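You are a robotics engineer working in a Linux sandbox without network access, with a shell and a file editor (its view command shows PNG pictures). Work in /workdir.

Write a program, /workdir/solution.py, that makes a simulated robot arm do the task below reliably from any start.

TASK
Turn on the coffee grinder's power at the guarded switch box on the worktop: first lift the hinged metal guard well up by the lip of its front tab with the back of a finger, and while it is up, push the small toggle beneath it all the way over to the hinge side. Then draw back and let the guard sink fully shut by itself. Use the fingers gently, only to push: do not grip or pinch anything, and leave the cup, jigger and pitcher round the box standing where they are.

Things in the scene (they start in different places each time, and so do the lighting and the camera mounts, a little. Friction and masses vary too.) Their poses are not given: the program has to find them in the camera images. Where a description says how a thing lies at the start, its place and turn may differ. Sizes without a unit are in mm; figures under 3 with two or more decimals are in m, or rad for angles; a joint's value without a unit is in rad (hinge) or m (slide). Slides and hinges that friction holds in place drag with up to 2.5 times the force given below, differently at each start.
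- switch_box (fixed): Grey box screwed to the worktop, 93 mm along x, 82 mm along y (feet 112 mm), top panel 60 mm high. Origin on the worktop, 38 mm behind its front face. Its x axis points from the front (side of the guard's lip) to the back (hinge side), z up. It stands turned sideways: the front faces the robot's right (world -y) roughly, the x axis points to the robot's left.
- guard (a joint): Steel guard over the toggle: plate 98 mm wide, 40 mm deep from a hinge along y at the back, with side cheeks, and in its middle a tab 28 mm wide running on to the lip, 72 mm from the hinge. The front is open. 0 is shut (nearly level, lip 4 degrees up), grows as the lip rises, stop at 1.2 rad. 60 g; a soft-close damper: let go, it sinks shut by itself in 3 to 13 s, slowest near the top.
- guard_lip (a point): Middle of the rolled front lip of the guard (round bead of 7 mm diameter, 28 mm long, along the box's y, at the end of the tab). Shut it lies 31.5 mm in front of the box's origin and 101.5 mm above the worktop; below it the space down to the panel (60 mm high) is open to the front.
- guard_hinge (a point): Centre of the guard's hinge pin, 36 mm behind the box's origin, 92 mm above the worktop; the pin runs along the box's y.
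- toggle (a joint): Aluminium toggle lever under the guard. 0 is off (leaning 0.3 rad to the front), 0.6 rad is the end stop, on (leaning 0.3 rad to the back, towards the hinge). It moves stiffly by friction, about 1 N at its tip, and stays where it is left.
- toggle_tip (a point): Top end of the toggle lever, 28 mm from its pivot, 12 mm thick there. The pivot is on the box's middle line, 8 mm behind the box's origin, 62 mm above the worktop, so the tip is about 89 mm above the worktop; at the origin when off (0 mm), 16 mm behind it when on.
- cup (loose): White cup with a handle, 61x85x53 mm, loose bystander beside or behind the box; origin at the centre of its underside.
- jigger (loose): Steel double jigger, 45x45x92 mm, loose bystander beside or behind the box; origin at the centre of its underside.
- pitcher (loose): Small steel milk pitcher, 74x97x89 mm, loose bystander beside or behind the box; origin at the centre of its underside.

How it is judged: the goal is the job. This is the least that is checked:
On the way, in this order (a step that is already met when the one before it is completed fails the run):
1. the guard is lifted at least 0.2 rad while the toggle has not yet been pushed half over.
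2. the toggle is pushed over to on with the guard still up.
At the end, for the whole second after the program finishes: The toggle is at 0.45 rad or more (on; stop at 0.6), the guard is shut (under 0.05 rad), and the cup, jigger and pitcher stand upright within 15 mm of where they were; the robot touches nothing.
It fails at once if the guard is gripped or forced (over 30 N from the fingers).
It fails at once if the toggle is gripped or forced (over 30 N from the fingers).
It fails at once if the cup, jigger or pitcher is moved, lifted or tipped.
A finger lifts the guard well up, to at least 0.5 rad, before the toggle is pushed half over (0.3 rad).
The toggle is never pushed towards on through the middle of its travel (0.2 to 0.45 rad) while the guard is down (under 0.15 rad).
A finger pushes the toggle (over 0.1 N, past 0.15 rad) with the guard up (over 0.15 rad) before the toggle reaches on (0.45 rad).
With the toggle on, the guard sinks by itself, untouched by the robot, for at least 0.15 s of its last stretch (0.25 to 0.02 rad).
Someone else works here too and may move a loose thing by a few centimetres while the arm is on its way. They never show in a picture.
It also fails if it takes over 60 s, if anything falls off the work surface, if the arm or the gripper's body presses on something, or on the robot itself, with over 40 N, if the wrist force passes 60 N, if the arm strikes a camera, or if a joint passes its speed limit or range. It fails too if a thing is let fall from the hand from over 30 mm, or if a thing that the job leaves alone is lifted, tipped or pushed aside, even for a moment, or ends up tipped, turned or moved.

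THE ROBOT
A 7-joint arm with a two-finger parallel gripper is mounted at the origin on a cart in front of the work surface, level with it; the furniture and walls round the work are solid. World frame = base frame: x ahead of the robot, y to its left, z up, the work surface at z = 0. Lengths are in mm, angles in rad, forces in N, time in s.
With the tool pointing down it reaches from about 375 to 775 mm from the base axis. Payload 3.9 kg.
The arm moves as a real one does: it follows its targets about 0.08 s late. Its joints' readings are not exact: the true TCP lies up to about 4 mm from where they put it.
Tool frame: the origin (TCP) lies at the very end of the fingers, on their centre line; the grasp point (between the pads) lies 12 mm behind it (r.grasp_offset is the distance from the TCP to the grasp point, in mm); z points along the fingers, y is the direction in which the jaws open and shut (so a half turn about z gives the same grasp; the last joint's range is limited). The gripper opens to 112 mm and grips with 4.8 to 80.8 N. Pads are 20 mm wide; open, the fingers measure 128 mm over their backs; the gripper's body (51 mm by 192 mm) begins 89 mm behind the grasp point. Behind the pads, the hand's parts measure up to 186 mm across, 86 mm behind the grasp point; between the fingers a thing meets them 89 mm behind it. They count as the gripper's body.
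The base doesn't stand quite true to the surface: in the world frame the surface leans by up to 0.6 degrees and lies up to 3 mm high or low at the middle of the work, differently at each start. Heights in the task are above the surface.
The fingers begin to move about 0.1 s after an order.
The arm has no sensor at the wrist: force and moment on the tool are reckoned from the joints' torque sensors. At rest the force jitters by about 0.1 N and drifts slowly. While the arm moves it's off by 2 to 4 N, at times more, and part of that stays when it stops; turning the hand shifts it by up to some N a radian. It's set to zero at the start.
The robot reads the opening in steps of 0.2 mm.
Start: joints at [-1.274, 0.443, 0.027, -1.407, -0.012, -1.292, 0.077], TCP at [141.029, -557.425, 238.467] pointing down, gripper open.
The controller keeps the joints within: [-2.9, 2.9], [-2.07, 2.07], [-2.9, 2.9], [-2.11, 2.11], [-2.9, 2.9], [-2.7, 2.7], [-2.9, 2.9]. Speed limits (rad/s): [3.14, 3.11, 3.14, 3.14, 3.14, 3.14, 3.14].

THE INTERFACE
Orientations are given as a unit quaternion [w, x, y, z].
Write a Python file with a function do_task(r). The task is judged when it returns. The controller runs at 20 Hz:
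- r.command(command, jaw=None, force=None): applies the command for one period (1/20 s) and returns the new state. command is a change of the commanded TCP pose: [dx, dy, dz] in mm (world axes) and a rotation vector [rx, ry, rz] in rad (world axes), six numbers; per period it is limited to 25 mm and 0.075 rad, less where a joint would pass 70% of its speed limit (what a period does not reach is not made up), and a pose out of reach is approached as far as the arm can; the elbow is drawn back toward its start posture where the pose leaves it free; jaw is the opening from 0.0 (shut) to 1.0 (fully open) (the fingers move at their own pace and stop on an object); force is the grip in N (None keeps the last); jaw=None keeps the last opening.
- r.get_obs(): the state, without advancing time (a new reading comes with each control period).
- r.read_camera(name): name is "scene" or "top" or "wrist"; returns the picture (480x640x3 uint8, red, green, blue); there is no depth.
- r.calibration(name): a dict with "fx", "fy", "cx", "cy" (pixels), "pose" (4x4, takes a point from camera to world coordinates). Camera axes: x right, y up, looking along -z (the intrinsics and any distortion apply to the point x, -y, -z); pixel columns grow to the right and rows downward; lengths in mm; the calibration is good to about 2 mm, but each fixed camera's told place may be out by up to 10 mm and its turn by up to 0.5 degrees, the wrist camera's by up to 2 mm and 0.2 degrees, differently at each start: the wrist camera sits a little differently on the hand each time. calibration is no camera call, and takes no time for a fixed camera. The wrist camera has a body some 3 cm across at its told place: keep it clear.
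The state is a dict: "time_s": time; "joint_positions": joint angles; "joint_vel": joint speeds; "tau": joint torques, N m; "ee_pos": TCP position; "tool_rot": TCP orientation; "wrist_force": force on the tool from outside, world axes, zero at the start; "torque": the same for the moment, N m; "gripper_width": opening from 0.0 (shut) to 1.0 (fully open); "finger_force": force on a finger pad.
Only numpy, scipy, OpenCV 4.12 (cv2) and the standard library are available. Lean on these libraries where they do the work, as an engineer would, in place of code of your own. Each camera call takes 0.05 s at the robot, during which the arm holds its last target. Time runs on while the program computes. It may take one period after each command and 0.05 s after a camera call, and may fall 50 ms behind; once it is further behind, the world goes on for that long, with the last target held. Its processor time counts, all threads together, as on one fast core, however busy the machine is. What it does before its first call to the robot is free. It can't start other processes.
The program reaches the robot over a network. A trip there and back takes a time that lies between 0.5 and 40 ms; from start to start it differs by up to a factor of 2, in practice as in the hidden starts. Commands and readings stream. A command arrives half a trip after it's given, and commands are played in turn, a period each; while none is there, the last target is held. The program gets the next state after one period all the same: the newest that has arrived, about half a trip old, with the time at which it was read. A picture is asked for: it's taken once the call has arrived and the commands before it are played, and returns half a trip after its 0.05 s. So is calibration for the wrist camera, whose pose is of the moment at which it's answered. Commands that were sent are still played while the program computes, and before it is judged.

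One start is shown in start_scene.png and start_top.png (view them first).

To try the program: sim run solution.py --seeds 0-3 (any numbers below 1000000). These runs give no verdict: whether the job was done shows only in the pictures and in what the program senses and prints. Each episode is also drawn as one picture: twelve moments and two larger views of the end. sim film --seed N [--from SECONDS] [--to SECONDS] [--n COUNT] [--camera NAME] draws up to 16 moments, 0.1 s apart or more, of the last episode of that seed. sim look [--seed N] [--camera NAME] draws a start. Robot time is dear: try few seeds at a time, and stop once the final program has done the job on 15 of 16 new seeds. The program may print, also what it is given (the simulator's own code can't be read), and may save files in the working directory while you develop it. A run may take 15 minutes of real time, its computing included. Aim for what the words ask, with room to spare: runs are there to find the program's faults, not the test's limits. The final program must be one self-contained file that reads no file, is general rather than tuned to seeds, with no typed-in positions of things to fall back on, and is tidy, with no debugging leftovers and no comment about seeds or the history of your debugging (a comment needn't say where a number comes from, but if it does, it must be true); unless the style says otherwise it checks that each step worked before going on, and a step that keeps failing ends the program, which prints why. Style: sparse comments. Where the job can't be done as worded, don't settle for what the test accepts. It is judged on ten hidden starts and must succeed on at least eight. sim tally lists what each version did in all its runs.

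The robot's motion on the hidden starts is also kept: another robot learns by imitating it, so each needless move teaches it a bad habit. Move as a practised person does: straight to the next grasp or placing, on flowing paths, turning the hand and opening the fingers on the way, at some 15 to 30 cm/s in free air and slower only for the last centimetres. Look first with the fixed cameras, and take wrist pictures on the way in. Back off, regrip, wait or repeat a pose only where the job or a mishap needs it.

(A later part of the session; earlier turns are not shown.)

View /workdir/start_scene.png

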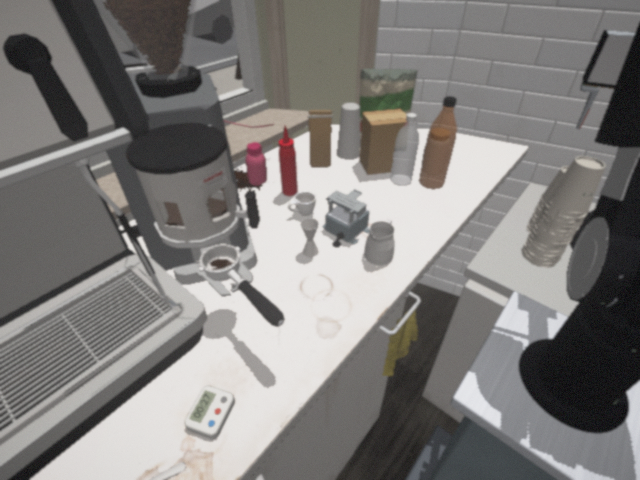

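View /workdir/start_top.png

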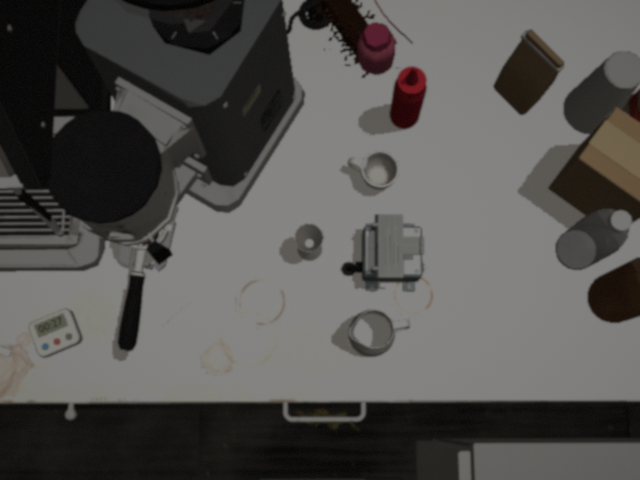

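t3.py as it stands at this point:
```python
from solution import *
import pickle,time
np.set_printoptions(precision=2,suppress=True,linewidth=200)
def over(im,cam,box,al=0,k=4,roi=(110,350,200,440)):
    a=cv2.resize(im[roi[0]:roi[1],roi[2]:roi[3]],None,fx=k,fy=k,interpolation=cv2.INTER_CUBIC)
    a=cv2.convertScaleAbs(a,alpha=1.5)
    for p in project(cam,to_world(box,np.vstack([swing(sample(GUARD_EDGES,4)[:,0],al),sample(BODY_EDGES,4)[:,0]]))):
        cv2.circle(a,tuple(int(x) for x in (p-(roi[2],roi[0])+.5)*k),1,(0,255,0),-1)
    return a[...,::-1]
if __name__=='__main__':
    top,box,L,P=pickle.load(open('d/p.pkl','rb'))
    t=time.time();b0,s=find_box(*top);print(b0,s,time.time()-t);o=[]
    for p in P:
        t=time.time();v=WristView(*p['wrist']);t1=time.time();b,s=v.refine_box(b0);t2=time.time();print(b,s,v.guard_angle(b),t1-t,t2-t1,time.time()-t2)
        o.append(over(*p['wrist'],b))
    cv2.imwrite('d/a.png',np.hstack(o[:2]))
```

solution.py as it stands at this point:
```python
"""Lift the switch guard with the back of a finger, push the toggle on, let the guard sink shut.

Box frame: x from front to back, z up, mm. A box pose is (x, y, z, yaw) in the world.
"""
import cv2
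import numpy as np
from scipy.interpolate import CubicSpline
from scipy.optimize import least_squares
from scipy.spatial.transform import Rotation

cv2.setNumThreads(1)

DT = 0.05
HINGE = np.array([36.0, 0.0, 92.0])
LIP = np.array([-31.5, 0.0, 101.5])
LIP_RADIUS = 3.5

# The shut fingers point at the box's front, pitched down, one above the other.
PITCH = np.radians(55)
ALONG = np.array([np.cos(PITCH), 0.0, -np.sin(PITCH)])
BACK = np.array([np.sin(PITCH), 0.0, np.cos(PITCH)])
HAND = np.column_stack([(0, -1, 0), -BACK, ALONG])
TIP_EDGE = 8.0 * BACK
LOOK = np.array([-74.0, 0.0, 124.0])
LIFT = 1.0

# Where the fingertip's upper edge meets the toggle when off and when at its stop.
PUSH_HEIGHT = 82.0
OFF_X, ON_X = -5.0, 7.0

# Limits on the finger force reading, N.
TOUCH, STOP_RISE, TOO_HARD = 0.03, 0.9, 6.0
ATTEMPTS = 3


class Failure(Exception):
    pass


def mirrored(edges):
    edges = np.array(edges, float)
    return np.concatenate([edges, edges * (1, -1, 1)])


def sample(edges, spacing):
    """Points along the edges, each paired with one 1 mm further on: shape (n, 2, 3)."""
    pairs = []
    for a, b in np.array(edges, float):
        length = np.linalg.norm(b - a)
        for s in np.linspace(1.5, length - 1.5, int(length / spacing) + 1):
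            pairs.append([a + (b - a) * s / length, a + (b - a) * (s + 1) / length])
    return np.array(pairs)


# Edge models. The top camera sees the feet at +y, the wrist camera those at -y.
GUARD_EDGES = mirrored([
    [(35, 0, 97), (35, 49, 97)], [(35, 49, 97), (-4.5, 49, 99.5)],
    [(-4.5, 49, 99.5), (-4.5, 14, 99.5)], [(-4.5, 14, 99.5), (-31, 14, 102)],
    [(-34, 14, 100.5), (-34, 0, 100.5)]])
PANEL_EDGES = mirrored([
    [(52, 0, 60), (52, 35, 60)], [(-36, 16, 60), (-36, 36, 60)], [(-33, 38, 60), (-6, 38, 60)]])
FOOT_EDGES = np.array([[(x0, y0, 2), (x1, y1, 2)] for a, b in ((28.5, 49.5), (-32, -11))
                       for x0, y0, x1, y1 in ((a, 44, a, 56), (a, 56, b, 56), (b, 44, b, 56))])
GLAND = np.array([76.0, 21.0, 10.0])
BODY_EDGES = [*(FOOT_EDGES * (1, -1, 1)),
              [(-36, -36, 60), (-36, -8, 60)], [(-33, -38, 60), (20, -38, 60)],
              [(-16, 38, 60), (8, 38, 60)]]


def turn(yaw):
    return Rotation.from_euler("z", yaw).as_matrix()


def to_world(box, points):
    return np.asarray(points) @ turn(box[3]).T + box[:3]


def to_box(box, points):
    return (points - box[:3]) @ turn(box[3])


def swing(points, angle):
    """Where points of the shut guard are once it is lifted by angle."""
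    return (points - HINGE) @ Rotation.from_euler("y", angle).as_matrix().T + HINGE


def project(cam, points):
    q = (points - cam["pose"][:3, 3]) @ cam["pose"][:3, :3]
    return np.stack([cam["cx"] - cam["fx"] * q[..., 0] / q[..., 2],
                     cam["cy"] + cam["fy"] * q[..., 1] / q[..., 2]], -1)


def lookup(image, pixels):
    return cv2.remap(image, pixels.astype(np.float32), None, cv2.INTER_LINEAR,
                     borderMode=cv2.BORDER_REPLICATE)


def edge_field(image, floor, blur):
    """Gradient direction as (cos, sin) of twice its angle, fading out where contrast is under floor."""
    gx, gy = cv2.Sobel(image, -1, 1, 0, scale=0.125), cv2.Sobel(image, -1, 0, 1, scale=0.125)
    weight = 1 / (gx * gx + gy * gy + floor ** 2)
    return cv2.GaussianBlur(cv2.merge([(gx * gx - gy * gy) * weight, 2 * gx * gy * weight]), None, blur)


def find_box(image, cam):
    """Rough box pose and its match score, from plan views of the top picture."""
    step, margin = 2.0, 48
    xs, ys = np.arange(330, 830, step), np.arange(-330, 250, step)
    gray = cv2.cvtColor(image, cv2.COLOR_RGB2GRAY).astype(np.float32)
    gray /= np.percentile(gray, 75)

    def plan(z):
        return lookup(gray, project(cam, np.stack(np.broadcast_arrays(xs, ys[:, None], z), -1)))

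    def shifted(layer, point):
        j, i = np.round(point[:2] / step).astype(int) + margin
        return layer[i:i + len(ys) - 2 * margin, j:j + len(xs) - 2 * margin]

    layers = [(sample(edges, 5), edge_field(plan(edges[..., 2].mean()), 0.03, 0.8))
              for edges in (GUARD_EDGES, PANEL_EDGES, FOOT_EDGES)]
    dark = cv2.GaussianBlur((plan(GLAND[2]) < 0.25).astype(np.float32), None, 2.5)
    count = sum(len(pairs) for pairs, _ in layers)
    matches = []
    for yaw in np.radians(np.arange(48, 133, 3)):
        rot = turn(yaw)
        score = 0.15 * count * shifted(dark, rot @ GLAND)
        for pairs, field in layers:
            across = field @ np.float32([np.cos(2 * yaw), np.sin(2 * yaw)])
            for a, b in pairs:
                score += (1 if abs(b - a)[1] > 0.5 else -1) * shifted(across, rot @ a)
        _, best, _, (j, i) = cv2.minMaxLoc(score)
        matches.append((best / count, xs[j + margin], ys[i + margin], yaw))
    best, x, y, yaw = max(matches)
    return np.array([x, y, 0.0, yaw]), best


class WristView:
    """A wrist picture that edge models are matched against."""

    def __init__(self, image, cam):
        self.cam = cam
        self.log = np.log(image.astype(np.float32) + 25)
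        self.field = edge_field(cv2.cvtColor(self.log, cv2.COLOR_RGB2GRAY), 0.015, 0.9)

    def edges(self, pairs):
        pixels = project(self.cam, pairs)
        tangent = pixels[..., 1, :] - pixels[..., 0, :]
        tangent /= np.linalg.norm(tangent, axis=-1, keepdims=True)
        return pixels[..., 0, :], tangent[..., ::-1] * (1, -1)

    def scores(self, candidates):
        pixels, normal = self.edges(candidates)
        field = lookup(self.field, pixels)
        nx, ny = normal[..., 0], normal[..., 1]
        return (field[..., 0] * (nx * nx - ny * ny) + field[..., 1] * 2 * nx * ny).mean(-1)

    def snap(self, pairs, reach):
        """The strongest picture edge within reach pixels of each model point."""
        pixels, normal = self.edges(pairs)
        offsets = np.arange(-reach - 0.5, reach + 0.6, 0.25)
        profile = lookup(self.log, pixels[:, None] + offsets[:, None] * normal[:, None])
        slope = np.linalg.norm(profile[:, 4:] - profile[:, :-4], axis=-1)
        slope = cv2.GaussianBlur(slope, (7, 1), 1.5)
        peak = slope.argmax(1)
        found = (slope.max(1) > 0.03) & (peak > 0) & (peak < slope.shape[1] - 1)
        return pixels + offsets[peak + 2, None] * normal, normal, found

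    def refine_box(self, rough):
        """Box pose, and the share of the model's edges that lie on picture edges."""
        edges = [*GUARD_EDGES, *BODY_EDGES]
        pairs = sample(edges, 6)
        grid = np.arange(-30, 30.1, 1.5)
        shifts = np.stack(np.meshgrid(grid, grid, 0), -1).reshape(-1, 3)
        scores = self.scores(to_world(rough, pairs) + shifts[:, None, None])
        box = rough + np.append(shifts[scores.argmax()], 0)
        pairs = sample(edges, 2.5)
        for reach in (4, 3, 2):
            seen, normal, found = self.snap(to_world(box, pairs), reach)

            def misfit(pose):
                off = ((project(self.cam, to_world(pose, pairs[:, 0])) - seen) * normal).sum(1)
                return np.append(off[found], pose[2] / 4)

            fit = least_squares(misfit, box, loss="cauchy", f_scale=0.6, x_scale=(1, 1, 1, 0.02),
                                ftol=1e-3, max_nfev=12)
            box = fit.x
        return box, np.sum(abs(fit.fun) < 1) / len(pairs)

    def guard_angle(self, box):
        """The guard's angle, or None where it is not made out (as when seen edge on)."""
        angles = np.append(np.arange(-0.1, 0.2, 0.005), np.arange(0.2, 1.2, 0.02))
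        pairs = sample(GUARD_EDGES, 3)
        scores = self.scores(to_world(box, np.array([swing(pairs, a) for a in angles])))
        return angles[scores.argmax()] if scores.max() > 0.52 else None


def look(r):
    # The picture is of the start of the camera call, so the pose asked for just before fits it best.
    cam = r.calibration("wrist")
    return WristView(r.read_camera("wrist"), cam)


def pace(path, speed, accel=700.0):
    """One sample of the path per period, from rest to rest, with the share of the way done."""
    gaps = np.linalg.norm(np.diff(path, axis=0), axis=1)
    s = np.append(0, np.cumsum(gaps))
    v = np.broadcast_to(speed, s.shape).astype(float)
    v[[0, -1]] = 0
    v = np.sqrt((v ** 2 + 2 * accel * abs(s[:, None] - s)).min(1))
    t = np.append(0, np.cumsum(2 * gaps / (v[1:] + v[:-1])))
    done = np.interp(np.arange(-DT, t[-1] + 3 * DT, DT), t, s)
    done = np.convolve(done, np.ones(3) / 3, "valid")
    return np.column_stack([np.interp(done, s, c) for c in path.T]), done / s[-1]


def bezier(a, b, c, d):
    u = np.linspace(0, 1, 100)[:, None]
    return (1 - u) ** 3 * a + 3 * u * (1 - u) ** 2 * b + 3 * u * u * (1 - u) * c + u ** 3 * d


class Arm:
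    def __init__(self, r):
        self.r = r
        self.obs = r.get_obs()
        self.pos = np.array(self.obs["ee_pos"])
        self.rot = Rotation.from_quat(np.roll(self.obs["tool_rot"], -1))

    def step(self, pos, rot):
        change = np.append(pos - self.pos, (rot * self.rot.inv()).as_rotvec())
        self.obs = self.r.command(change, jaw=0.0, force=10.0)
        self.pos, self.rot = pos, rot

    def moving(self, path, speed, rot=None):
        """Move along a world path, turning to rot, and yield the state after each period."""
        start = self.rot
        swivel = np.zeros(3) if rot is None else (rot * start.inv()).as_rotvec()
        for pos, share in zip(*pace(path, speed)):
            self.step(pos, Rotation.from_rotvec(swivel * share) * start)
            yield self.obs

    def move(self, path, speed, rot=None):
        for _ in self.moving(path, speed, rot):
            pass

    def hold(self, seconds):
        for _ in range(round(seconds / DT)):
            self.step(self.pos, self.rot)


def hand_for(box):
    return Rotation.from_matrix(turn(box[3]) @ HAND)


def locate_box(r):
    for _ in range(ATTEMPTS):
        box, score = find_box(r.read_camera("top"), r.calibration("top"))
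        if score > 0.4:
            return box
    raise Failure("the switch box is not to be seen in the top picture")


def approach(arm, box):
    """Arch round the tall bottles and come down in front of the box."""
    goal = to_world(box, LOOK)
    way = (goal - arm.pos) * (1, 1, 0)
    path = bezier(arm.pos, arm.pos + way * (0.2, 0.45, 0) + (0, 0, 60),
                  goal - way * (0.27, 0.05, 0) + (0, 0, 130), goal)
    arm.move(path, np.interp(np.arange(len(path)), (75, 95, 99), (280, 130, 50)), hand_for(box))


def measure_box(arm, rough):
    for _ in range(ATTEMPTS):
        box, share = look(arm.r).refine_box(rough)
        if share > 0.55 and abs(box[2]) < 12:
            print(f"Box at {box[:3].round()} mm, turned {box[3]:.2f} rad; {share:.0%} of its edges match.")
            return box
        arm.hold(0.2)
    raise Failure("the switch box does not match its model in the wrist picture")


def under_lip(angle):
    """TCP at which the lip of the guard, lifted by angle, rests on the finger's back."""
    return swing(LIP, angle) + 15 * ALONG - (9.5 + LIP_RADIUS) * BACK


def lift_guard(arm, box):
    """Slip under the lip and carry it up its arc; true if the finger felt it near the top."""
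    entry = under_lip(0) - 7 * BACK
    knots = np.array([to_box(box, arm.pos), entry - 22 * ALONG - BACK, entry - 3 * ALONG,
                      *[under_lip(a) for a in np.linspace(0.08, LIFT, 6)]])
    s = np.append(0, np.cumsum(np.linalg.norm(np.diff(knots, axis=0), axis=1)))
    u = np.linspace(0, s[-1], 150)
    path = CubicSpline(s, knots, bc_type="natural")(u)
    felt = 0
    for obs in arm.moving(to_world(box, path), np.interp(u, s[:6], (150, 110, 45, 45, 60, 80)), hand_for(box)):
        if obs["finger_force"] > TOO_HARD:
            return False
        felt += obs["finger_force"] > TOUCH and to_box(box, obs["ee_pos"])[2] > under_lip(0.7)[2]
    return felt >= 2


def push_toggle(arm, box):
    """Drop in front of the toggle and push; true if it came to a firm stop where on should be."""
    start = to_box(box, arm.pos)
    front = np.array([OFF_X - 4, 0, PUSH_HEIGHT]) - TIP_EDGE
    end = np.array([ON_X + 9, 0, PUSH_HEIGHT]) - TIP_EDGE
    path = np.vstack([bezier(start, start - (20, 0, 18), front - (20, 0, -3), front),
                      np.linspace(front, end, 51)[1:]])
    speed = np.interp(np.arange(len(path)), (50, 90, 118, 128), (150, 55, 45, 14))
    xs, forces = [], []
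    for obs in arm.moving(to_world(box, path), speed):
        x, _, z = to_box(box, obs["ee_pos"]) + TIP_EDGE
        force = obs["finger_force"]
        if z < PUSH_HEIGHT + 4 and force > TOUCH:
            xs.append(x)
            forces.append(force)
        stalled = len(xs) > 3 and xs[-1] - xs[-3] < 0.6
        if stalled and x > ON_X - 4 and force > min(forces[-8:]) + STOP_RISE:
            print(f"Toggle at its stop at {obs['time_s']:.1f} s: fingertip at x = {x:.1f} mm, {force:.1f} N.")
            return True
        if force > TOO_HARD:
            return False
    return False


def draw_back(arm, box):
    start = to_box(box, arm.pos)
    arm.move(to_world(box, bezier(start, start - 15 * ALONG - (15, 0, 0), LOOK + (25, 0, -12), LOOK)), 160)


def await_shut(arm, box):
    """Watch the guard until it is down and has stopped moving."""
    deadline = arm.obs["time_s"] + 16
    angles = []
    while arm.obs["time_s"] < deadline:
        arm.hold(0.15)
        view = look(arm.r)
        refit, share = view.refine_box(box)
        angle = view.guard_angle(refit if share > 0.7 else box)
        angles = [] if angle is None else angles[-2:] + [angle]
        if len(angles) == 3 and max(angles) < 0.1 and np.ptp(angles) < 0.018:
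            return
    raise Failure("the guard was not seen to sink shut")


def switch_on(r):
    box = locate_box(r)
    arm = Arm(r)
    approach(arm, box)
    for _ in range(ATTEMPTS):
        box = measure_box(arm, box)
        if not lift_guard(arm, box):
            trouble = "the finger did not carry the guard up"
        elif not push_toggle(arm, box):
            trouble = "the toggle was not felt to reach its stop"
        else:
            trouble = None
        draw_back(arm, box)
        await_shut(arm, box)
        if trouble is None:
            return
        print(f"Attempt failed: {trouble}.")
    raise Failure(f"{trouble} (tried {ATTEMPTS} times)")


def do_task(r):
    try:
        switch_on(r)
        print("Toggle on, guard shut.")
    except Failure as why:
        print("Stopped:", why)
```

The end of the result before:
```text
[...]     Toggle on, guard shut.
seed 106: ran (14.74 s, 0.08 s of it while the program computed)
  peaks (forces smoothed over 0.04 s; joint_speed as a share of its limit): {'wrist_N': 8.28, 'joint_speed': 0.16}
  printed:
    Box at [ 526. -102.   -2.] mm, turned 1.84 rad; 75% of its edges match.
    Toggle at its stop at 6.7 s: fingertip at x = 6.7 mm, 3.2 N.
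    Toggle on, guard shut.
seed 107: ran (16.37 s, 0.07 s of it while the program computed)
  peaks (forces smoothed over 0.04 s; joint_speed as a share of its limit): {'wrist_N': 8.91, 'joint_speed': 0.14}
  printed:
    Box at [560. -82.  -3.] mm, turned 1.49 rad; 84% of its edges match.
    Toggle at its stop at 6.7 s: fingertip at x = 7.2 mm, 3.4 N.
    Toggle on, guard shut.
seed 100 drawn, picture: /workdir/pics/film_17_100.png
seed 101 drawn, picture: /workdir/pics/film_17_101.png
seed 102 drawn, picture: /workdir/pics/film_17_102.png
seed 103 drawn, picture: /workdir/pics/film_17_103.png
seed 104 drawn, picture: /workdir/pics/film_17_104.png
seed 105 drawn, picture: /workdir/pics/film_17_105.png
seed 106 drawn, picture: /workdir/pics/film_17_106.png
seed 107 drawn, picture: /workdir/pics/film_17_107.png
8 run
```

```bash
cd /workdir; cat solution.py wrap.txt > dev.py; sed -i 's/^ATTEMPTS = 3/ATTEMPTS = 2/' dev.py; sim run dev.py --seeds 102; python3 - <<'E'
from t3 import *
L,P=pickle.load(open('d/r_7.pkl','rb'))
b0,s=find_box(*P[0][1:3]);b,s=WristView(*P[1][1:3]).refine_box(b0);print(b0,b)
for i,(p,o) in enumerate(L):
    if o['finger_force']>0: print('%.2f'%o['time_s'],to_box(b,p)+TIP_EDGE,to_box(b,o['ee_pos'])+TIP_EDGE,o['wrist_force']@turn(b[3]),'%.1f'%o['finger_force'])
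E
sim film --seed 102 --from 4 --to 7.6 --n 16 --camera wrist
```

```text
seed 102: ran (17.01 s, 0.13 s of it while the program computed)
  peaks (forces smoothed over 0.04 s; joint_speed as a share of its limit): {'wrist_N': 21.17, 'joint_speed': 0.12}
  printed:
    Box at [573. -28.  -6.] mm, turned 1.03 rad; 71% of its edges match.
    Attempt failed: the toggle was not felt to reach its stop.
    Box at [573. -27.  -6.] mm, turned 1.03 rad; 74% of its edges match.
    Attempt failed: the finger did not carry the guard up.
    Stopped: the finger did not carry the guard up (tried 2 times)
    rec 7
seed 102 drawn, picture: /workdir/pics/film_18_102.png
1 run
[584.   -26.     0.     1.05] [572.67 -27.83  -6.06   1.03]
4.53 [-23.75  -0.    97.55] [-26.7    2.5   88.39] [-7.68  0.95  0.06] 3.3
4.58 [-23.11  -0.01 100.17] [-26.33   2.46  91.2 ] [-4.81  2.21  0.09] 2.4
4.62 [-22.38  -0.01 102.95] [-25.8    2.42  94.06] [-5.87  2.77  0.23] 2.8
4.67 [-21.33  -0.01 105.85] [-25.15   2.39  96.89] [-5.5   2.26 -0.2 ] 2.6
4.72 [-19.87  -0.02 108.84] [-24.39   2.38  99.75] [-6.42  2.67  0.27] 2.7
4.78 [-18.04  -0.01 111.93] [-23.42   2.36 102.68] [-7.18  3.63  0.43] 3.1
4.83 [-15.9   -0.01 115.09] [-22.03   1.93 105.75] [-4.55  1.46 -0.7 ] 1.9
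4.88 [-13.55  -0.01 118.28] [-20.14   1.44 108.97] [-5.13  0.7   0.26] 2.2
4.92 [-11.04  -0.01 121.39] [-17.95   1.04 112.29] [-4.86  0.19  0.86] 1.9
4.97 [ -8.36  -0.01 124.36] [-15.47   0.7  115.62] [-3.38 -0.64  1.02] 1.7
5.03 [ -5.51  -0.01 127.17] [-12.7    0.47 118.96] [-3.45 -0.03  0.31] 1.5
5.08 [ -2.48  -0.01 129.79] [ -9.63   0.3  122.41] [-2.85  0.08 -0.28] 1.4
5.12 [  0.71  -0.01 132.19] [ -6.26   0.18 125.84] [-2.64 -0.17 -0.41] 1.2
5.17 [  4.06  -0.01 134.37] [ -2.9    0.08 128.99] [-2.12  0.76 -0.93] 1.0
5.22 [  7.34  -0.01 136.26] [  0.43   0.02 131.8 ] [-2.22  0.24 -0.49] 1.0
5.28 [  9.9   -0.01 137.65] [  3.91  -0.05 134.32] [-1.12  0.68 -0.63] 0.9
5.33 [ 11.4   -0.01 138.45] [  7.27  -0.1  136.48] [-1.39  0.16 -1.04] 0.7
5.38 [ 11.93  -0.01 138.72] [ 10.15  -0.1  138.15] [ 0.43 -0.21 -0.74] 0.6
5.42 [ 12.03  -0.01 138.78] [ 12.1   -0.08 139.21] [ 0.75 -0.7  -0.96] 0.6
5.47 [ 11.82  -0.01 138.58] [ 12.86  -0.09 139.58] [ 1.06 -0.77 -0.87] 0.2
5.53 [ 10.95  -0.01 137.79] [ 12.82  -0.05 139.62] [ 1.2  -0.79 -0.36] 0.0
6.47 [ 3.53 -0.01 82.  ] [-3.17  0.06 82.28] [-5.31 -1.69  2.92] 2.3
6.53 [ 4.66 -0.01 82.  ] [-1.32  0.25 82.02] [-6.54 -2.37  3.51] 2.5
6.58 [ 5.53 -0.01 82.  ] [ 0.33  0.51 81.87] [-6.64 -2.13  4.18] 2.6
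6.62 [ 6.27 -0.01 82.  ] [ 1.92  0.57 82.03] [-6.32 -2.02  5.05] 2.7
6.67 [ 6.97 -0.01 82.  ] [ 3.27  0.57 82.29] [-5.69 -1.79  5.14] 2.7
6.72 [ 7.67 -0.01 82.  ] [ 4.42  0.58 82.46] [-5.54 -1.76  5.4 ] 2.7
6.78 [ 8.37 -0.01 82.  ] [ 5.41  0.61 82.56] [-5.29 -1.87  4.89] 2.6
6.83 [ 9.07 -0.01 82.  ] [ 6.37  0.63 82.62] [-4.86 -2.15  4.24] 2.5
6.88 [ 9.77 -0.01 82.  ] [ 6.84  0.51 82.57] [-12.76  -0.79   7.28] 6.9
6.92 [ 9.5  -0.01 82.14] [ 7.1   0.47 82.53] [-18.35   0.17   9.44] 9.8
6.97 [ 8.47 -0.01 82.68] [ 7.14  0.44 82.51] [-19.64   0.66  10.64] 10.4
7.03 [ 6.16 -0.01 83.93] [ 7.    0.42 82.48] [-15.66   1.43   9.95] 8.4
7.08 [ 2.35 -0.01 86.08] [ 6.9   0.41 82.46] [-12.91   1.64   9.84] 7.2
7.12 [-2.88 -0.01 89.16] [ 6.66  0.66 82.55] [-8.44 -2.54  7.12] 4.9
7.17 [-9.07 -0.01 92.98] [ 5.82  1.58 83.09] [ 0.39 -1.49 -1.55] 0.1
13.85 [-22.79  -0.07  95.65] [-25.73   2.48  86.73] [-16.29   5.04   0.73] 6.9
13.90 [-23.05  -0.07  95.79] [-25.55   2.39  88.53] [-16.45   5.77   1.26] 6.6
13.95 [-24.09  -0.08  96.34] [-25.2    2.34  90.54] [-17.71   6.17   3.2 ] 7.5
14.00 [-26.38  -0.08  97.62] [-24.97   2.34  91.9 ] [-16.46   5.7    2.7 ] 6.6
14.05 [-30.11  -0.09  99.9 ] [-24.85   2.41  92.8 ] [-12.5    3.58   1.98] 5.0
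14.10 [-35.03  -0.1  103.45] [-24.65   2.53  94.18] [-5.36  0.72 -0.35] 2.6
14.15 [-40.4   -0.1  108.35] [-24.72   3.29  96.71] [ 1.    0.36 -1.92] 0.3
picture: /workdir/pics/part_0_102.png
```

View /workdir/pics/part_0_102.png

```bash
cd /workdir; python3 - <<'E'
from t3 import *
L,P=pickle.load(open('d/r_7.pkl','rb'))
b0,s=find_box(*P[0][1:3]);b,s=WristView(*P[1][1:3]).refine_box(b0)
for i,(p,o) in enumerate(L):
    if 3.9<o['time_s']<4.6 or 13.3<o['time_s']<13.9: print('%.2f'%o['time_s'],to_box(b,p)+TIP_EDGE,to_box(b,o['ee_pos'])+TIP_EDGE,o['wrist_force']@turn(b[3]),'%.1f'%o['finger_force'])
cv2.imwrite('d/a.png',over(P[1][1],P[1][2],b))
E
```

View /workdir/d/a.png

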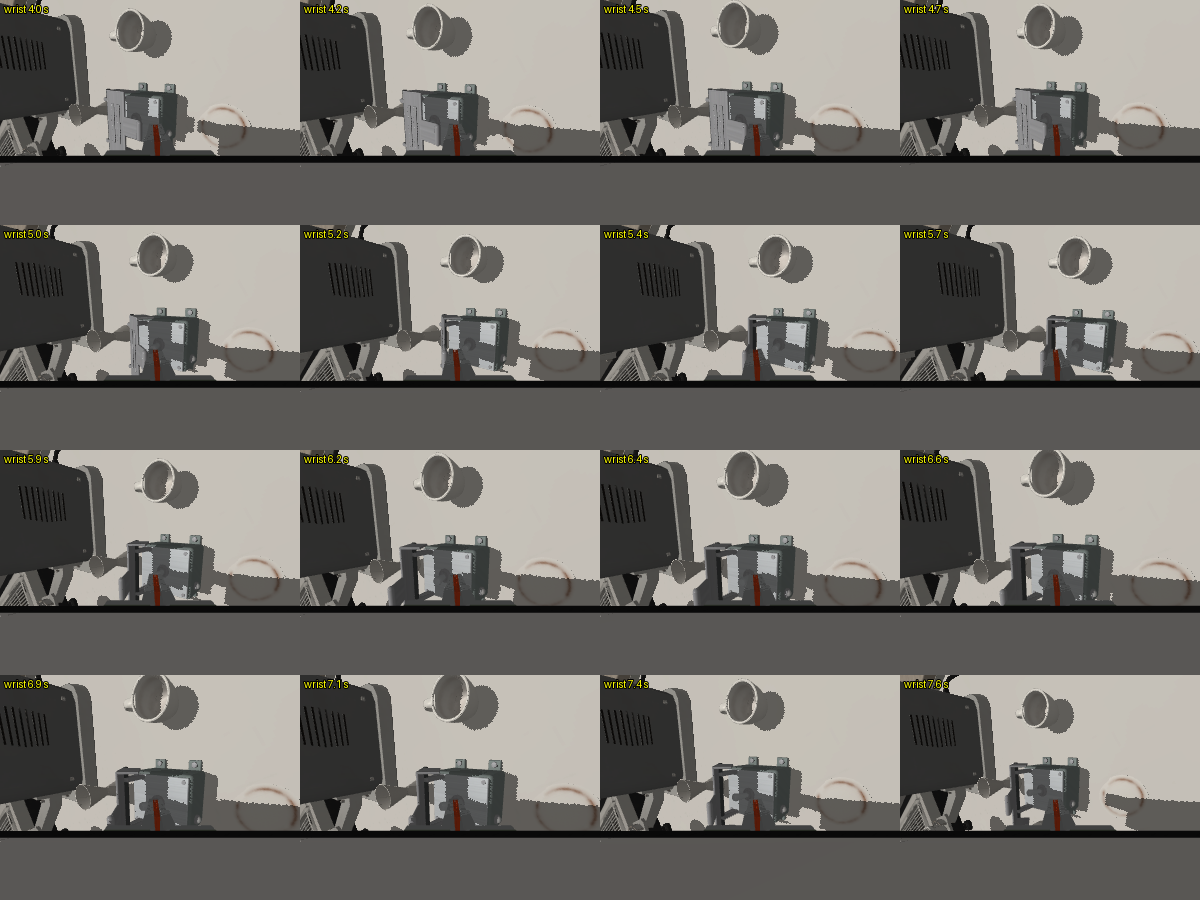

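```text
3.92 [-44.51   0.17  95.92] [-48.75  -1.8  107.56] [0.69 0.81 0.89] 0.0
3.98 [-42.52   0.22  91.78] [-46.57  -0.78 102.03] [0.89 0.03 0.33] 0.0
4.03 [-40.44   0.19  88.42] [-44.53  -0.26  97.  ] [-0.25  0.39  0.27] 0.0
4.08 [-38.15   0.1   85.98] [-42.61  -0.04  92.59] [-0.16  1.39  0.73] 0.0
4.12 [-35.63   0.01  84.82] [-40.62   0.04  88.98] [-0.2   1.11  0.4 ] 0.0
4.17 [-33.23  -0.03  85.07] [-38.48   0.03  86.35] [-0.34  0.25  0.35] 0.0
4.22 [-31.2   -0.04  86.08] [-36.11   0.08  84.95] [ 0.17 -0.16 -0.1 ] 0.0
4.28 [-29.44  -0.04  87.47] [-33.72   0.46  84.73] [ 0.62 -0.8   1.98] 0.0
4.33 [-27.88  -0.03  89.09] [-31.51   1.34  84.71] [ 0.39 -1.21  1.21] 0.0
4.38 [-26.52  -0.02  90.9 ] [-29.73   2.24  84.63] [ 0.39 -1.95  1.36] 0.0
4.42 [-25.39  -0.01  92.9 ] [-28.35   2.87  84.91] [ 0.23 -2.44  0.72] 0.0
4.47 [-24.47  -0.    95.12] [-27.3    2.83  86.12] [-0.33 -1.34  0.41] 0.0
4.53 [-23.75  -0.    97.55] [-26.7    2.5   88.39] [-7.68  0.95  0.06] 3.3
4.58 [-23.11  -0.01 100.17] [-26.33   2.46  91.2 ] [-4.81  2.21  0.09] 2.4
13.35 [-40.25  -0.11  90.41] [-45.32  -0.82 100.  ] [ 1.39  1.49 -0.48] 0.0
13.40 [-38.17  -0.1   87.28] [-42.8   -0.46  95.2 ] [ 0.55  0.39 -0.57] 0.0
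13.45 [-35.85  -0.1   85.16] [-40.75  -0.27  91.02] [ 0.71  0.47 -0.51] 0.0
13.50 [-33.32  -0.09  84.45] [-38.79  -0.19  87.68] [0.17 1.38 0.8 ] 0.0
13.55 [-31.06  -0.09  85.06] [-36.67  -0.13  85.38] [0.59 1.95 0.57] 0.0
13.60 [-29.15  -0.08  86.24] [-34.27  -0.05  84.44] [ 0.89  1.87 -0.55] 0.0
13.65 [-27.46  -0.08  87.72] [-31.87   0.39  84.44] [-0.07  1.68  0.17] 0.0
13.70 [-25.98  -0.08  89.41] [-29.71   1.29  84.45] [0.06 2.15 0.11] 0.0
13.75 [-24.69  -0.08  91.28] [-27.9    2.14  84.5 ] [ 0.06  2.32 -0.88] 0.0
13.80 [-23.63  -0.07  93.36] [-26.29   2.57  85.3 ] [-0.15  2.04 -0.78] 0.0
13.85 [-22.79  -0.07  95.65] [-25.73   2.48  86.73] [-16.29   5.04   0.73] 6.9
```

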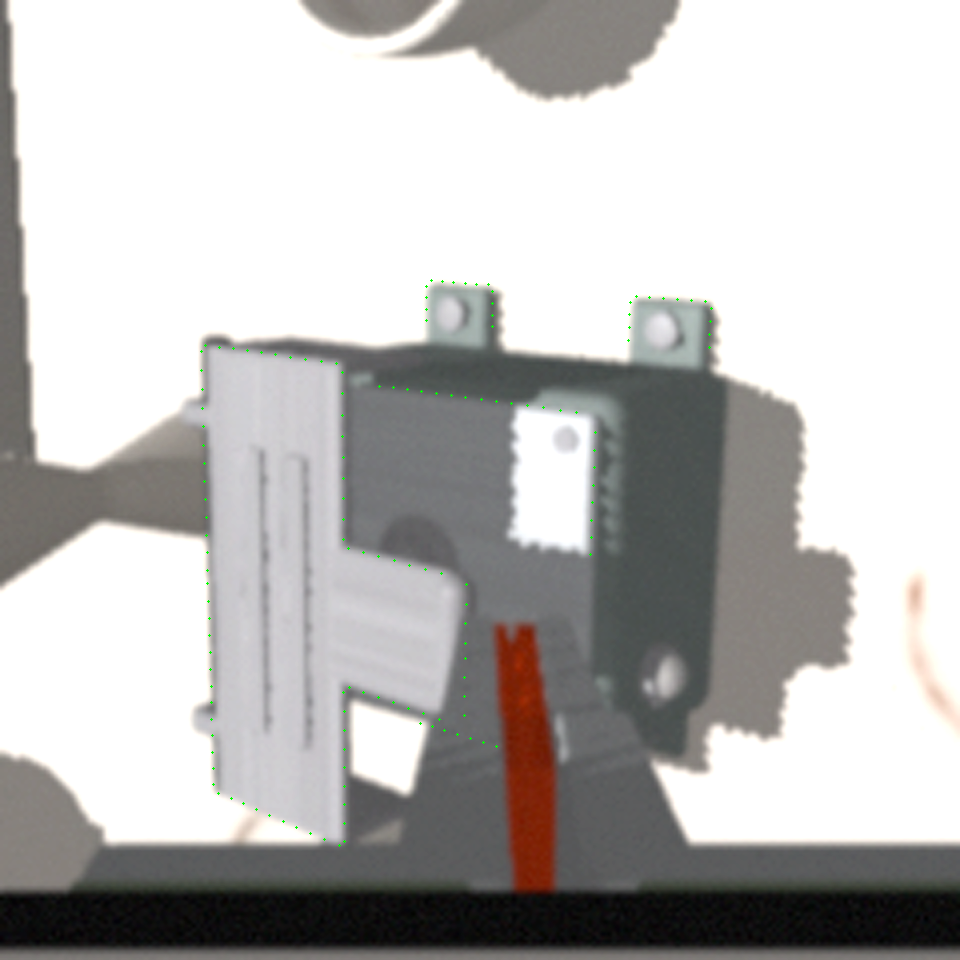

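```bash
cd /workdir; python3 - <<'E'
s=open('solution.py').read()
def rep(a,b):
    global s
    assert s.count(a)==1,a
    s=s.replace(a,b)
rep('''    """TCP at which the lip of the guard, lifted by angle, rests on the finger's back."""
    return swing(LIP, angle) + 15 * ALONG - (9.5 + LIP_RADIUS) * BACK
''','''    """TCP at which the lip of the guard, lifted by angle, rests on the finger's back.

    At first the lip is let slide towards the fingertip; driven up the finger it can wedge.
    """
    depth = np.interp(angle, (0, 0.5), (18, 13.5))
    return swing(LIP, angle) + depth * ALONG - (9.5 + LIP_RADIUS) * BACK
''')
rep('''    entry = under_lip(0) - 7 * BACK
    knots = np.array([to_box(box, arm.pos), entry - 22 * ALONG - BACK, entry - 3 * ALONG,
                      *[under_lip(a) for a in np.linspace(0.08, LIFT, 6)]])
''','''    scoop = under_lip(0) + [(-20, 0, 9), (-7, 0, -7.5), (-0.7, 0, -6)]
    knots = np.array([to_box(box, arm.pos), *scoop, *[under_lip(a) for a in np.linspace(0, LIFT, 9)]])
''')
rep('''    felt = 0
    for obs in arm.moving(to_world(box, path), np.interp(u, s[:6], (150, 110, 45, 45, 60, 80)), hand_for(box)):
''','''    speed = np.interp(u, s[:9], (150, 120, 55, 35, 35, 45, 60, 70, 80))
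    felt = 0
    for obs in arm.moving(to_world(box, path), speed, hand_for(box)):
''')
i=s.index('    speed = np.interp(np.arange(len(path)), (50, 90');j=s.index('def await_shut')
s=s[:i]+'''    speed = np.append(np.interp(np.arange(100), (50, 90), (150, 55)),
                      np.interp(path[100:, 0] + TIP_EDGE[0], (OFF_X, ON_X - 5, ON_X - 3), (50, 22, 7)))
    forces = []
    for obs in arm.moving(to_world(box, path), speed):
        x, _, z = to_box(box, obs["ee_pos"]) + TIP_EDGE
        force = obs["finger_force"]
        if z < PUSH_HEIGHT + 4 and force > TOUCH:
            forces.append(force)
            if x > ON_X - 3.5 and force > min(np.median(forces) + STOP_RISE, TOO_HARD):
                print(f"Toggle at its stop at {obs['time_s']:.1f} s: fingertip at x = {x:.1f} mm, {force:.1f} N.")
                return True
        if force > TOO_HARD:
            return False
    return False


def draw_back(arm, box):
    # Starting from the measured place, not the target, unloads the finger at once.
    start = to_box(box, arm.obs["ee_pos"])
    arm.move(to_world(box, bezier(start, start - 15 * ALONG - (15, 0, 0), LOOK + (25, 0, -12), LOOK)), 160)


'''+s[j:]
rep("0.03, 0.9, 6.0","0.03, 1.0, 6.0")
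rep("np.arange(48, 133, 3)","np.arange(42, 139, 3)")
open('solution.py','w').write(s)
E
cat > t9.py <<'E'
from solution import *
np.set_printoptions(precision=1,suppress=True)
class R:
    def get_obs(s):return {'ee_pos':LOOK.copy(),'tool_rot':np.roll(Rotation.from_matrix(HAND).as_quat(),1)}
    def command(s,c,**k):
        s.p=s.p+c[:3];C=s.p+TIP_EDGE
        n=np.array([np.sin(PITCH+.1),0,np.cos(PITCH+.1)])
        print(C[[0,2]],'low',(s.p-TIP_EDGE)[[0,2]],'v%.0f dir%.0f gap%.1f'%(np.linalg.norm(c[:3])*20,np.degrees(np.arctan2(c[0],c[2])),(LIP-C)@n-3.5))
        return {'ee_pos':s.p,'finger_force':0}
r=R();r.p=LOOK.copy();a=Arm(r);lift_guard(a,np.zeros(4));print();push_toggle(a,np.zeros(4))
E
python3 t9.py
```

```text
[-67.3 128.3] low [-80.4 119.2] v6 dir143 gap14.6
[-66.6 127.4] low [-79.7 118.2] v23 dir143 gap14.4
[-65.  125.3] low [-78.1 116.1] v53 dir143 gap14.0
[-62.3 121.8] low [-75.5 112.7] v87 dir143 gap13.5
[-59.  117.2] low [-72.1 108. ] v116 dir144 gap12.8
[-55.3 111.8] low [-68.4 102.6] v131 dir146 gap12.2
[-51.8 106.1] low [-64.9  96.9] v132 dir148 gap12.0
[-48.8 100.5] low [-61.9  91.3] v128 dir151 gap12.1
[-46.2  95. ] low [-59.3  85.8] v123 dir155 gap12.5
[-44.   89.7] low [-57.1  80.5] v114 dir158 gap13.2
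[-41.9  85. ] low [-55.   75.8] v103 dir156 gap13.7
[-39.7  81.1] low [-52.8  72. ] v89 dir149 gap13.6
[-37.   78.4] low [-50.1  69.2] v77 dir136 gap12.6
[-34.1  76.8] low [-47.2  67.7] v65 dir118 gap10.8
[-31.4  76.3] low [-44.5  67.1] v56 dir101 gap8.7
[-28.9  76.4] low [-42.   67.2] v49 dir87 gap6.5
[-26.9  77.1] low [-40.   67.9] v42 dir71 gap4.4
[-25.7  78.5] low [-38.8  69.3] v37 dir43 gap2.7
[-25.2  80.2] low [-38.3  71. ] v35 dir14 gap1.5
[-25.2  81.9] low [-38.3  72.7] v35 dir1 gap0.6
[-25.3  83.7] low [-38.4  74.5] v35 dir-2 gap-0.2
[-25.3  85.5] low [-38.4  76.3] v36 dir-0 gap-1.1
[-25.1  87.4] low [-38.3  78.2] v38 dir4 gap-2.1
[-24.9  89.3] low [-38.   80.1] v40 dir7 gap-3.3
[-24.6  91.4] low [-37.7  82.2] v42 dir10 gap-4.6
[-24.1  93.6] low [-37.2  84.4] v45 dir11 gap-6.1
[-23.6  95.9] low [-36.7  86.7] v48 dir12 gap-7.6
[-23.1  98.4] low [-36.2  89.3] v52 dir13 gap-9.3
[-22.4 101.1] low [-35.5  92. ] v56 dir14 gap-11.3
[-21.5 104. ] low [-34.6  94.8] v60 dir17 gap-13.4
[-20.5 107. ] low [-33.6  97.9] v64 dir19 gap-15.8
[-19.3 110.2] low [-32.4 101. ] v67 dir21 gap-18.4
[-17.9 113.5] low [-31.  104.3] v71 dir23 gap-21.2
[-16.2 116.8] low [-29.3 107.7] v75 dir26 gap-24.3
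[-14.1 120.1] low [-27.2 110.9] v78 dir33 gap-27.8
[-11.5 123.2] low [-24.6 114. ] v80 dir40 gap-31.5
[ -8.8 126.1] low [-21.9 116.9] v80 dir44 gap-35.3
[ -5.9 128.8] low [-19.  119.6] v80 dir47 gap-39.2
[ -2.8 131.4] low [-15.9 122.2] v80 dir49 gap-43.1
[  0.4 133.8] low [-12.7 124.6] v80 dir53 gap-47.1
[  3.7 136. ] low [ -9.4 126.8] v80 dir57 gap-51.1
[  6.9 137.8] low [ -6.2 128.6] v73 dir60 gap-54.8
[  9.3 139.1] low [ -3.8 129.9] v55 dir62 gap-57.5
[ 10.7 139.8] low [ -2.4 130.6] v30 dir63 gap-59.0
[ 11.1 140. ] low [ -2.  130.8] v10 dir63 gap-59.5
[ 11.2 140. ] low [ -1.9 130.8] v2 dir63 gap-59.5

[ 11.  139.8] low [ -2.2 130.6] v6 dir-132 gap-59.3
[ 10.1 139. ] low [ -3.  129.8] v23 dir-133 gap-58.1
[  8.2 137.2] low [ -4.9 128. ] v53 dir-134 gap-55.6
[  5.2 134. ] low [ -7.9 124.9] v87 dir-136 gap-51.4
[  1.2 129.5] low [-11.9 120.4] v119 dir-139 gap-45.8
[ -3.1 124. ] low [-16.2 114.8] v140 dir-142 gap-39.3
[ -7.3 117.8] low [-20.4 108.7] v149 dir-146 gap-32.6
[-11.  111.4] low [-24.2 102.2] v150 dir-150 gap-26.2
[-14.2 104.8] low [-27.3  95.6] v146 dir-155 gap-20.2
[-16.3  98.4] low [-29.4  89.3] v134 dir-161 gap-15.2
[-17.2  92.8] low [-30.3  83.6] v115 dir-171 gap-11.7
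[-16.7  88.1] low [-29.8  79. ] v93 dir174 gap-9.8
[-15.   84.9] low [-28.1  75.7] v74 dir151 gap-9.8
[-12.5  83.1] low [-25.6  73.9] v61 dir127 gap-11.1
[-9.9 82.2] low [-23.  73.] v55 dir109 gap-12.9
[-7.3 82. ] low [-20.4  72.8] v52 dir94 gap-15.1
[-4.9 82. ] low [-18.   72.8] v49 dir90 gap-17.2
[-2.7 82. ] low [-15.8  72.8] v44 dir90 gap-19.1
[-0.8 82. ] low [-13.9  72.8] v37 dir90 gap-20.7
[ 0.7 82. ] low [-12.4  72.8] v30 dir90 gap-22.0
[ 1.9 82. ] low [-11.2  72.8] v24 dir90 gap-23.1
[ 2.8 82. ] low [-10.3  72.8] v19 dir90 gap-23.9
[ 3.5 82. ] low [-9.6 72.8] v13 dir90 gap-24.5
[ 4. 82.] low [-9.2 72.8] v10 dir90 gap-24.9
[ 4.3 82. ] low [-8.8 72.8] v8 dir90 gap-25.2
[ 4.7 82. ] low [-8.4 72.8] v7 dir90 gap-25.5
[ 5. 82.] low [-8.1 72.8] v7 dir90 gap-25.8
[ 5.4 82. ] low [-7.7 72.8] v7 dir90 gap-26.1
[ 5.7 82. ] low [-7.4 72.8] v7 dir90 gap-26.4
[ 6.1 82. ] low [-7.  72.8] v7 dir90 gap-26.8
[ 6.4 82. ] low [-6.7 72.8] v7 dir90 gap-27.1
[ 6.8 82. ] low [-6.3 72.8] v7 dir90 gap-27.4
[ 7.1 82. ] low [-6.  72.8] v7 dir90 gap-27.7
[ 7.5 82. ] low [-5.6 72.8] v7 dir90 gap-28.0
[ 7.8 82. ] low [-5.3 72.8] v7 dir90 gap-28.3
[ 8.2 82. ] low [-4.9 72.8] v7 dir90 gap-28.6
[ 8.5 82. ] low [-4.6 72.8] v7 dir90 gap-28.9
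[ 8.9 82. ] low [-4.2 72.8] v7 dir90 gap-29.2
[ 9.2 82. ] low [-3.9 72.8] v7 dir90 gap-29.5
[ 9.6 82. ] low [-3.5 72.8] v7 dir90 gap-29.8
[ 9.9 82. ] low [-3.2 72.8] v7 dir90 gap-30.1
[10.3 82. ] low [-2.8 72.8] v7 dir90 gap-30.4
[10.6 82. ] low [-2.5 72.8] v7 dir90 gap-30.7
[11. 82.] low [-2.1 72.8] v7 dir90 gap-31.0
[11.3 82. ] low [-1.8 72.8] v7 dir90 gap-31.3
[11.7 82. ] low [-1.4 72.8] v7 dir90 gap-31.6
[12. 82.] low [-1.1 72.8] v7 dir90 gap-31.9
[12.4 82. ] low [-0.7 72.8] v7 dir90 gap-32.2
[12.7 82. ] low [-0.4 72.8] v7 dir90 gap-32.6
[13.1 82. ] low [-0.  72.8] v7 dir90 gap-32.9
[13.4 82. ] low [ 0.3 72.8] v7 dir90 gap-33.2
[13.8 82. ] low [ 0.7 72.8] v7 dir90 gap-33.5
[14.1 82. ] low [ 1.  72.8] v7 dir90 gap-33.8
[14.5 82. ] low [ 1.4 72.8] v7 dir90 gap-34.1
[14.8 82. ] low [ 1.7 72.8] v7 dir90 gap-34.4
[15.2 82. ] low [ 2.1 72.8] v7 dir90 gap-34.7
[15.5 82. ] low [ 2.4 72.8] v6 dir90 gap-34.9
[15.7 82. ] low [ 2.6 72.8] v5 dir90 gap-35.1
[15.9 82. ] low [ 2.7 72.8] v3 dir90 gap-35.3
[16. 82.] low [ 2.8 72.8] v2 dir90 gap-35.4
[16. 82.] low [ 2.9 72.8] v1 dir90 gap-35.4
```

```bash
cd /workdir; cat > t10.py <<'E'
from t3 import *
for mode in ('log','lin'):
  out=[]
  for n in (0,1,2,3,4,5,7):
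    L,P=pickle.load(open('d/r_%d.pkl'%n,'rb'))
    if 0<n<5:
        for k in range(len(P)-1,0,-1):P[k][2]=P[k-1][2]
        b0=np.array({3:[590,-68,0,1.937],4:[616,-66,0,1.571],1:[538,-68,0,1.204],2:[514,12,0,1.414]}[n])
    else: b0,s=find_box(*P[0][1:3])
    row=[]
    for p in (P[1],P[-1]) if n not in(0,7) else (P[1],):
        v=WristView(p[1],p[2])
        if mode=='lin': v.log=p[1].astype(np.float32)/110
        b,s=v.refine_box(b0);row+=[b[:3].round(1),round(s,2)]
        res=[]
        for e in [*GUARD_EDGES,*BODY_EDGES]:
            pr=to_world(b,sample([e],2.5));seen,nn,f=v.snap(pr,2);res.append(np.median(((project(v.cam,pr[:,0])-seen)*nn).sum(1)))
        out.append(res)
    print(mode,n,*row)
  print(np.median(out,0))
E
python3 t10.py
```

```text
log 0 [525.8 -30.3   1.1] 0.83
log 1 [535.1 -55.8  -4.8] 0.87 [535.8 -55.4  -4.5] 0.85
log 2 [518.7  14.8  -0. ] 0.73 [519.3  15.   -0.2] 0.8
log 3 [592.2 -78.4  -1.2] 0.7 [592.7 -78.2  -2. ] 0.8
log 4 [602.1 -65.4  -3.8] 0.7 [602.4 -64.6  -4.2] 0.71
log 5 [594.6  -1.   -4.7] 0.83 [595.1  -0.7  -4.6] 0.84
log 7 [572.7 -27.8  -6.1] 0.71
[ 0.25  0.25  0.25 -0.12  1.94  0.69 -1.    0.   -0.38 -0.12  0.37 -0.38 -0.5   0.12  0.    0.12  0.06 -0.25  0.69]
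lin 0 [525.7 -30.1   1.2] 0.78
lin 1 [535.1 -55.9  -4.4] 0.87 [535.9 -55.4  -4.3] 0.82
lin 2 [518.7  15.    0.1] 0.73 [519.3  15.2  -0.2] 0.8
lin 3 [592.4 -78.5  -0.8] 0.68 [592.7 -78.2  -1.8] 0.82
lin 4 [602.  -65.1  -3.9] 0.71 [602.3 -64.   -4.7] 0.7
lin 5 [594.4  -0.6  -5.1] 0.82 [595.   -0.   -5.1] 0.85
lin 7 [572.8 -27.3  -6.3] 0.71
[ 0.25  0.25  0.25 -0.12  0.38  1.   -0.87  0.   -0.38  0.12  0.5  -0.12 -0.5   0.25  0.25  0.    0.25 -0.5   0.56]
```

```bash
cd /workdir; sed -i 's/(-7, 0, -7.5), (-0.7, 0, -6)\]/(-6.5, 0, -8.5), (-0.5, 0, -7)]/; s/(18, 13.5))/(17.5, 13.5))/' solution.py; cat solution.py wrap.txt > dev.py; sim run dev.py --seeds 101,102,104; cat > t11.py <<'E'
from t3 import *
import sys
for n in sys.argv[1:]:
  L,P=pickle.load(open('d/r_%s.pkl'%n,'rb'))
  b0,s=find_box(*P[0][1:3]);b,s=WristView(*P[1][1:3]).refine_box(b0);print(b0,b)
  T=np.array([[o['time_s'],*(to_box(b,o['ee_pos'])+TIP_EDGE),o['finger_force']] for p,o in L])
  print('min z',T[:,3].min());print(np.array2string(T[T[:,4]>0].T,precision=1,max_line_width=260))
  print(np.array([WristView(p[1],p[2]).guard_angle(b) for p in P[1:]],float))
E
python3 t11.py 8 9 10
```

```text
seed 101: ran (14.03 s, 0.23 s of it while the program computed)
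  peaks (forces smoothed over 0.04 s; joint_speed as a share of its limit): {'wrist_N': 7.51, 'joint_speed': 0.13}
  printed:
    Box at [548. -39.  -3.] mm, turned 1.20 rad; 80% of its edges match.
    Toggle at its stop at 7.8 s: fingertip at x = 8.7 mm, 3.2 N.
    Toggle on, guard shut.
    rec 10
seed 102: ran (14.27 s, 0.3 s of it while the program computed)
  peaks (forces smoothed over 0.04 s; joint_speed as a share of its limit): {'wrist_N': 13.24, 'joint_speed': 0.12}
  printed:
    Box at [573. -28.  -6.] mm, turned 1.03 rad; 71% of its edges match.
    Toggle at its stop at 7.5 s: fingertip at x = 6.8 mm, 5.3 N.
    Toggle on, guard shut.
    rec 8
seed 104: ran (14.28 s, 0.26 s of it while the program computed)
  peaks (forces smoothed over 0.04 s; joint_speed as a share of its limit): {'wrist_N': 9.25, 'joint_speed': 0.14}
  printed:
    Box at [587. -19.  -3.] mm, turned 1.38 rad; 82% of its edges match.
    Toggle at its stop at 8.0 s: fingertip at x = 7.0 mm, 3.9 N.
    Toggle on, guard shut.
    rec 9
seed 101 drawn, picture: /workdir/pics/film_21_101.png
seed 102 drawn, picture: /workdir/pics/film_21_102.png
seed 104 drawn, picture: /workdir/pics/film_21_104.png
3 run
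[584.   -26.     0.     1.05] [572.67 -27.83  -6.06   1.03]
min z 75.45793081070522
[[  4.8   4.9   4.9   5.    5.    5.1   5.1   5.2   5.2   5.3   5.3   5.4   5.4   5.5   5.5   5.6   5.6   5.7   5.7   5.8   5.8   5.9   5.9   6.9   6.9   7.    7.    7.1   7.1   7.2   7.2   7.3   7.3   7.4   7.4   7.5   7.5   7.6   7.6   7.7   7.7   7.8]
 [-26.1 -25.7 -25.2 -24.6 -23.9 -23.1 -22.  -20.7 -19.2 -17.6 -15.9 -14.1 -11.9  -9.3  -6.7  -3.8  -0.7   2.8   6.1   9.1  11.   11.8  11.7  -3.6  -2.1  -0.8   0.2   1.3   2.2   2.8   3.5   4.1   4.7   5.3   5.9   6.5   6.8   6.9   6.7   6.6   6.5   6.1]
 [  0.7   0.6   0.6   0.6   0.6   0.4   0.1  -0.1  -0.2  -0.5  -0.7  -0.8  -0.8  -0.8  -0.8  -0.9  -0.9  -0.9  -0.8  -0.6  -0.4  -0.1   0.1   0.1   0.2   0.4   0.6   0.6   0.6   0.6   0.6   0.6   0.6   0.7   0.7   0.7   0.6   0.6   0.6   0.6   0.6   1.2]
 [ 87.9  90.4  92.9  95.5  98.2 101.  104.1 107.3 110.6 114.  117.4 120.6 123.8 126.7 129.5 132.1 134.5 136.7 138.6 140.  140.8 141.  141.   82.4  82.3  82.2  82.1  82.4  82.6  82.7  82.9  82.9  82.9  82.9  82.9  82.9  82.9  82.9  82.9  82.8  82.8  82.9]
 [  0.5   0.7   0.9   1.    1.1   0.9   0.8   0.8   0.7   0.6   0.5   0.6   0.7   1.    1.1   1.    0.9   0.8   0.7   0.5   0.3   0.2   0.    2.2   2.4   2.4   2.5   2.6   2.5   2.5   2.5   2.5   2.5   2.5   2.5   3.    5.3   6.3   5.2   3.8   3.    1. ]]
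[0.02 0.7  0.66 0.6  0.54 0.5  0.46 0.4  0.36 0.3  0.24 0.2  0.14 0.09 0.04 0.03 0.03]
[580.   -20.     0.     1.41] [586.98 -18.91  -3.33   1.38]
min z 74.88244461800132
[[  4.8   4.9   4.9   5.    5.    5.1   5.1   5.2   5.2   5.3   5.3   5.4   5.4   5.5   5.5   5.6   5.6   5.7   5.7   5.8   5.8   5.9   5.9   6.    6.9   7.    7.    7.1   7.1   7.2   7.2   7.3   7.3   7.4   7.4   7.5   7.5   7.6   7.6   7.7   7.7   7.8
    7.8   7.9   7.9   8.    8.    8.1   8.1   8.2   8.2   8.3]
 [-25.6 -25.6 -25.4 -25.  -24.5 -23.9 -23.2 -22.4 -21.3 -20.1 -18.7 -17.1 -15.2 -12.8 -10.3  -7.6  -4.6  -1.3   2.1   5.6   8.6  10.8  11.8  11.9  -3.2  -2.   -0.9   0.1   0.9   1.5   2.    2.3   2.7   3.1   3.4   3.8   4.3   4.7   5.2   5.8   6.4   6.9
    6.9   6.9   7.    7.    7.    7.1   7.    6.9   6.8   6.5]
 [  2.    2.    1.7   1.4   1.1   0.9   0.6   0.3   0.2   0.   -0.1  -0.1  -0.2  -0.2  -0.2  -0.2  -0.3  -0.5  -0.7  -0.9  -1.   -1.1  -1.   -1.    0.6   0.4   0.4   0.4   0.4   0.4   0.4   0.3   0.3   0.3   0.3   0.3   0.3   0.3   0.3   0.4   0.4   0.4
    0.4   0.4   0.3   0.3   0.3   0.3   0.3   0.3   0.3   1.1]
 [ 84.8  87.2  89.7  92.3  94.9  97.7 100.5 103.5 106.6 109.8 113.1 116.5 119.8 123.  126.  128.9 131.7 134.3 136.7 138.9 140.6 141.7 142.2 142.1  80.2  79.9  79.7  79.6  79.5  79.5  79.5  79.5  79.5  79.6  79.8  79.8  79.9  79.9  80.1  80.3  80.5  80.7
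   80.7  80.7  80.7  80.7  80.7  80.6  80.6  80.6  80.6  81. ]
 [  0.3   0.4   0.5   0.5   0.5   0.5   0.5   0.5   0.5   0.5   0.5   0.6   0.6   0.8   1.    1.    1.    0.9   0.9   0.8   0.6   0.4   0.2   0.    2.2   2.3   2.5   2.5   2.6   2.6   2.6   2.7   2.7   2.6   2.5   2.5   2.6   2.6   2.4   2.2   2.    2.4
    2.8   2.8   3.2   3.5   3.9   4.5   3.5   2.7   2.    0.6]]
[0.01 0.64 0.66 0.54 0.48 0.42 0.38 0.32 0.26 0.22 0.17 0.11 0.06 0.01 0.01 0.01]
[554.  -44.    0.    1.2] [548.47 -38.88  -3.43   1.2 ]
min z 75.57451361348012
[[  4.7   4.7   4.8   4.8   4.9   4.9   5.    5.    5.1   5.1   5.2   5.2   5.3   5.3   5.4   5.4   5.5   5.5   5.6   5.6   5.7   5.7   5.8   6.8   6.8   6.9   6.9   7.    7.    7.1   7.1   7.2   7.2   7.3   7.3   7.4   7.4   7.5   7.5   7.6   7.6   7.7
    7.7   7.8   7.8   7.9   7.9   8.    8.    8.1]
 [-25.8 -25.7 -25.3 -24.8 -24.2 -23.5 -22.6 -21.5 -20.3 -18.9 -17.2 -15.3 -13.1 -10.6  -7.9  -4.8  -1.5   1.9   5.3   8.4  10.6  11.8  12.   -2.2  -0.9   0.3   1.5   2.5   3.4   4.1   4.9   5.6   6.3   6.8   7.4   7.9   8.    8.    8.1   8.2   8.4   8.6
    8.6   8.7   8.7   8.8   8.7   8.5   8.4   8.3]
 [  1.9   1.5   1.3   1.1   0.9   0.6   0.4   0.2   0.   -0.1  -0.2  -0.3  -0.3  -0.3  -0.4  -0.5  -0.6  -0.6  -0.6  -0.5  -0.4  -0.3  -0.1  -0.2  -0.3  -0.3  -0.3  -0.2  -0.2  -0.1  -0.1  -0.1  -0.1  -0.   -0.   -0.   -0.   -0.   -0.   -0.    0.   -0.
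   -0.   -0.   -0.   -0.1  -0.1  -0.1   0.    1.5]
 [ 87.1  89.6  92.1  94.7  97.3 100.2 103.1 106.2 109.4 112.7 116.1 119.5 122.7 125.7 128.6 131.3 133.8 136.1 138.1 139.7 140.7 141.1 141.2  81.1  81.   81.   81.1  81.2  81.3  81.3  81.4  81.5  81.7  81.9  82.1  82.2  82.2  82.2  82.2  82.3  82.3  82.3
   82.3  82.3  82.2  82.2  82.2  82.3  82.6  83.6]
 [  0.4   0.5   0.7   0.7   0.7   0.7   0.7   0.6   0.6   0.6   0.6   0.6   0.9   1.1   1.    1.    0.9   0.9   0.8   0.6   0.4   0.2   0.    1.9   2.    2.1   2.1   2.1   2.1   2.2   2.1   2.2   2.    1.8   1.7   1.6   1.6   1.5   1.5   1.5   1.5   2.1
    2.4   2.8   3.2   3.7   3.    1.7   0.8   0.2]]
[0.02 0.62 0.56 0.54 0.5  0.44 0.4  0.34 0.3  0.24 0.2  0.15 0.09 0.05 0.03 0.03]
```

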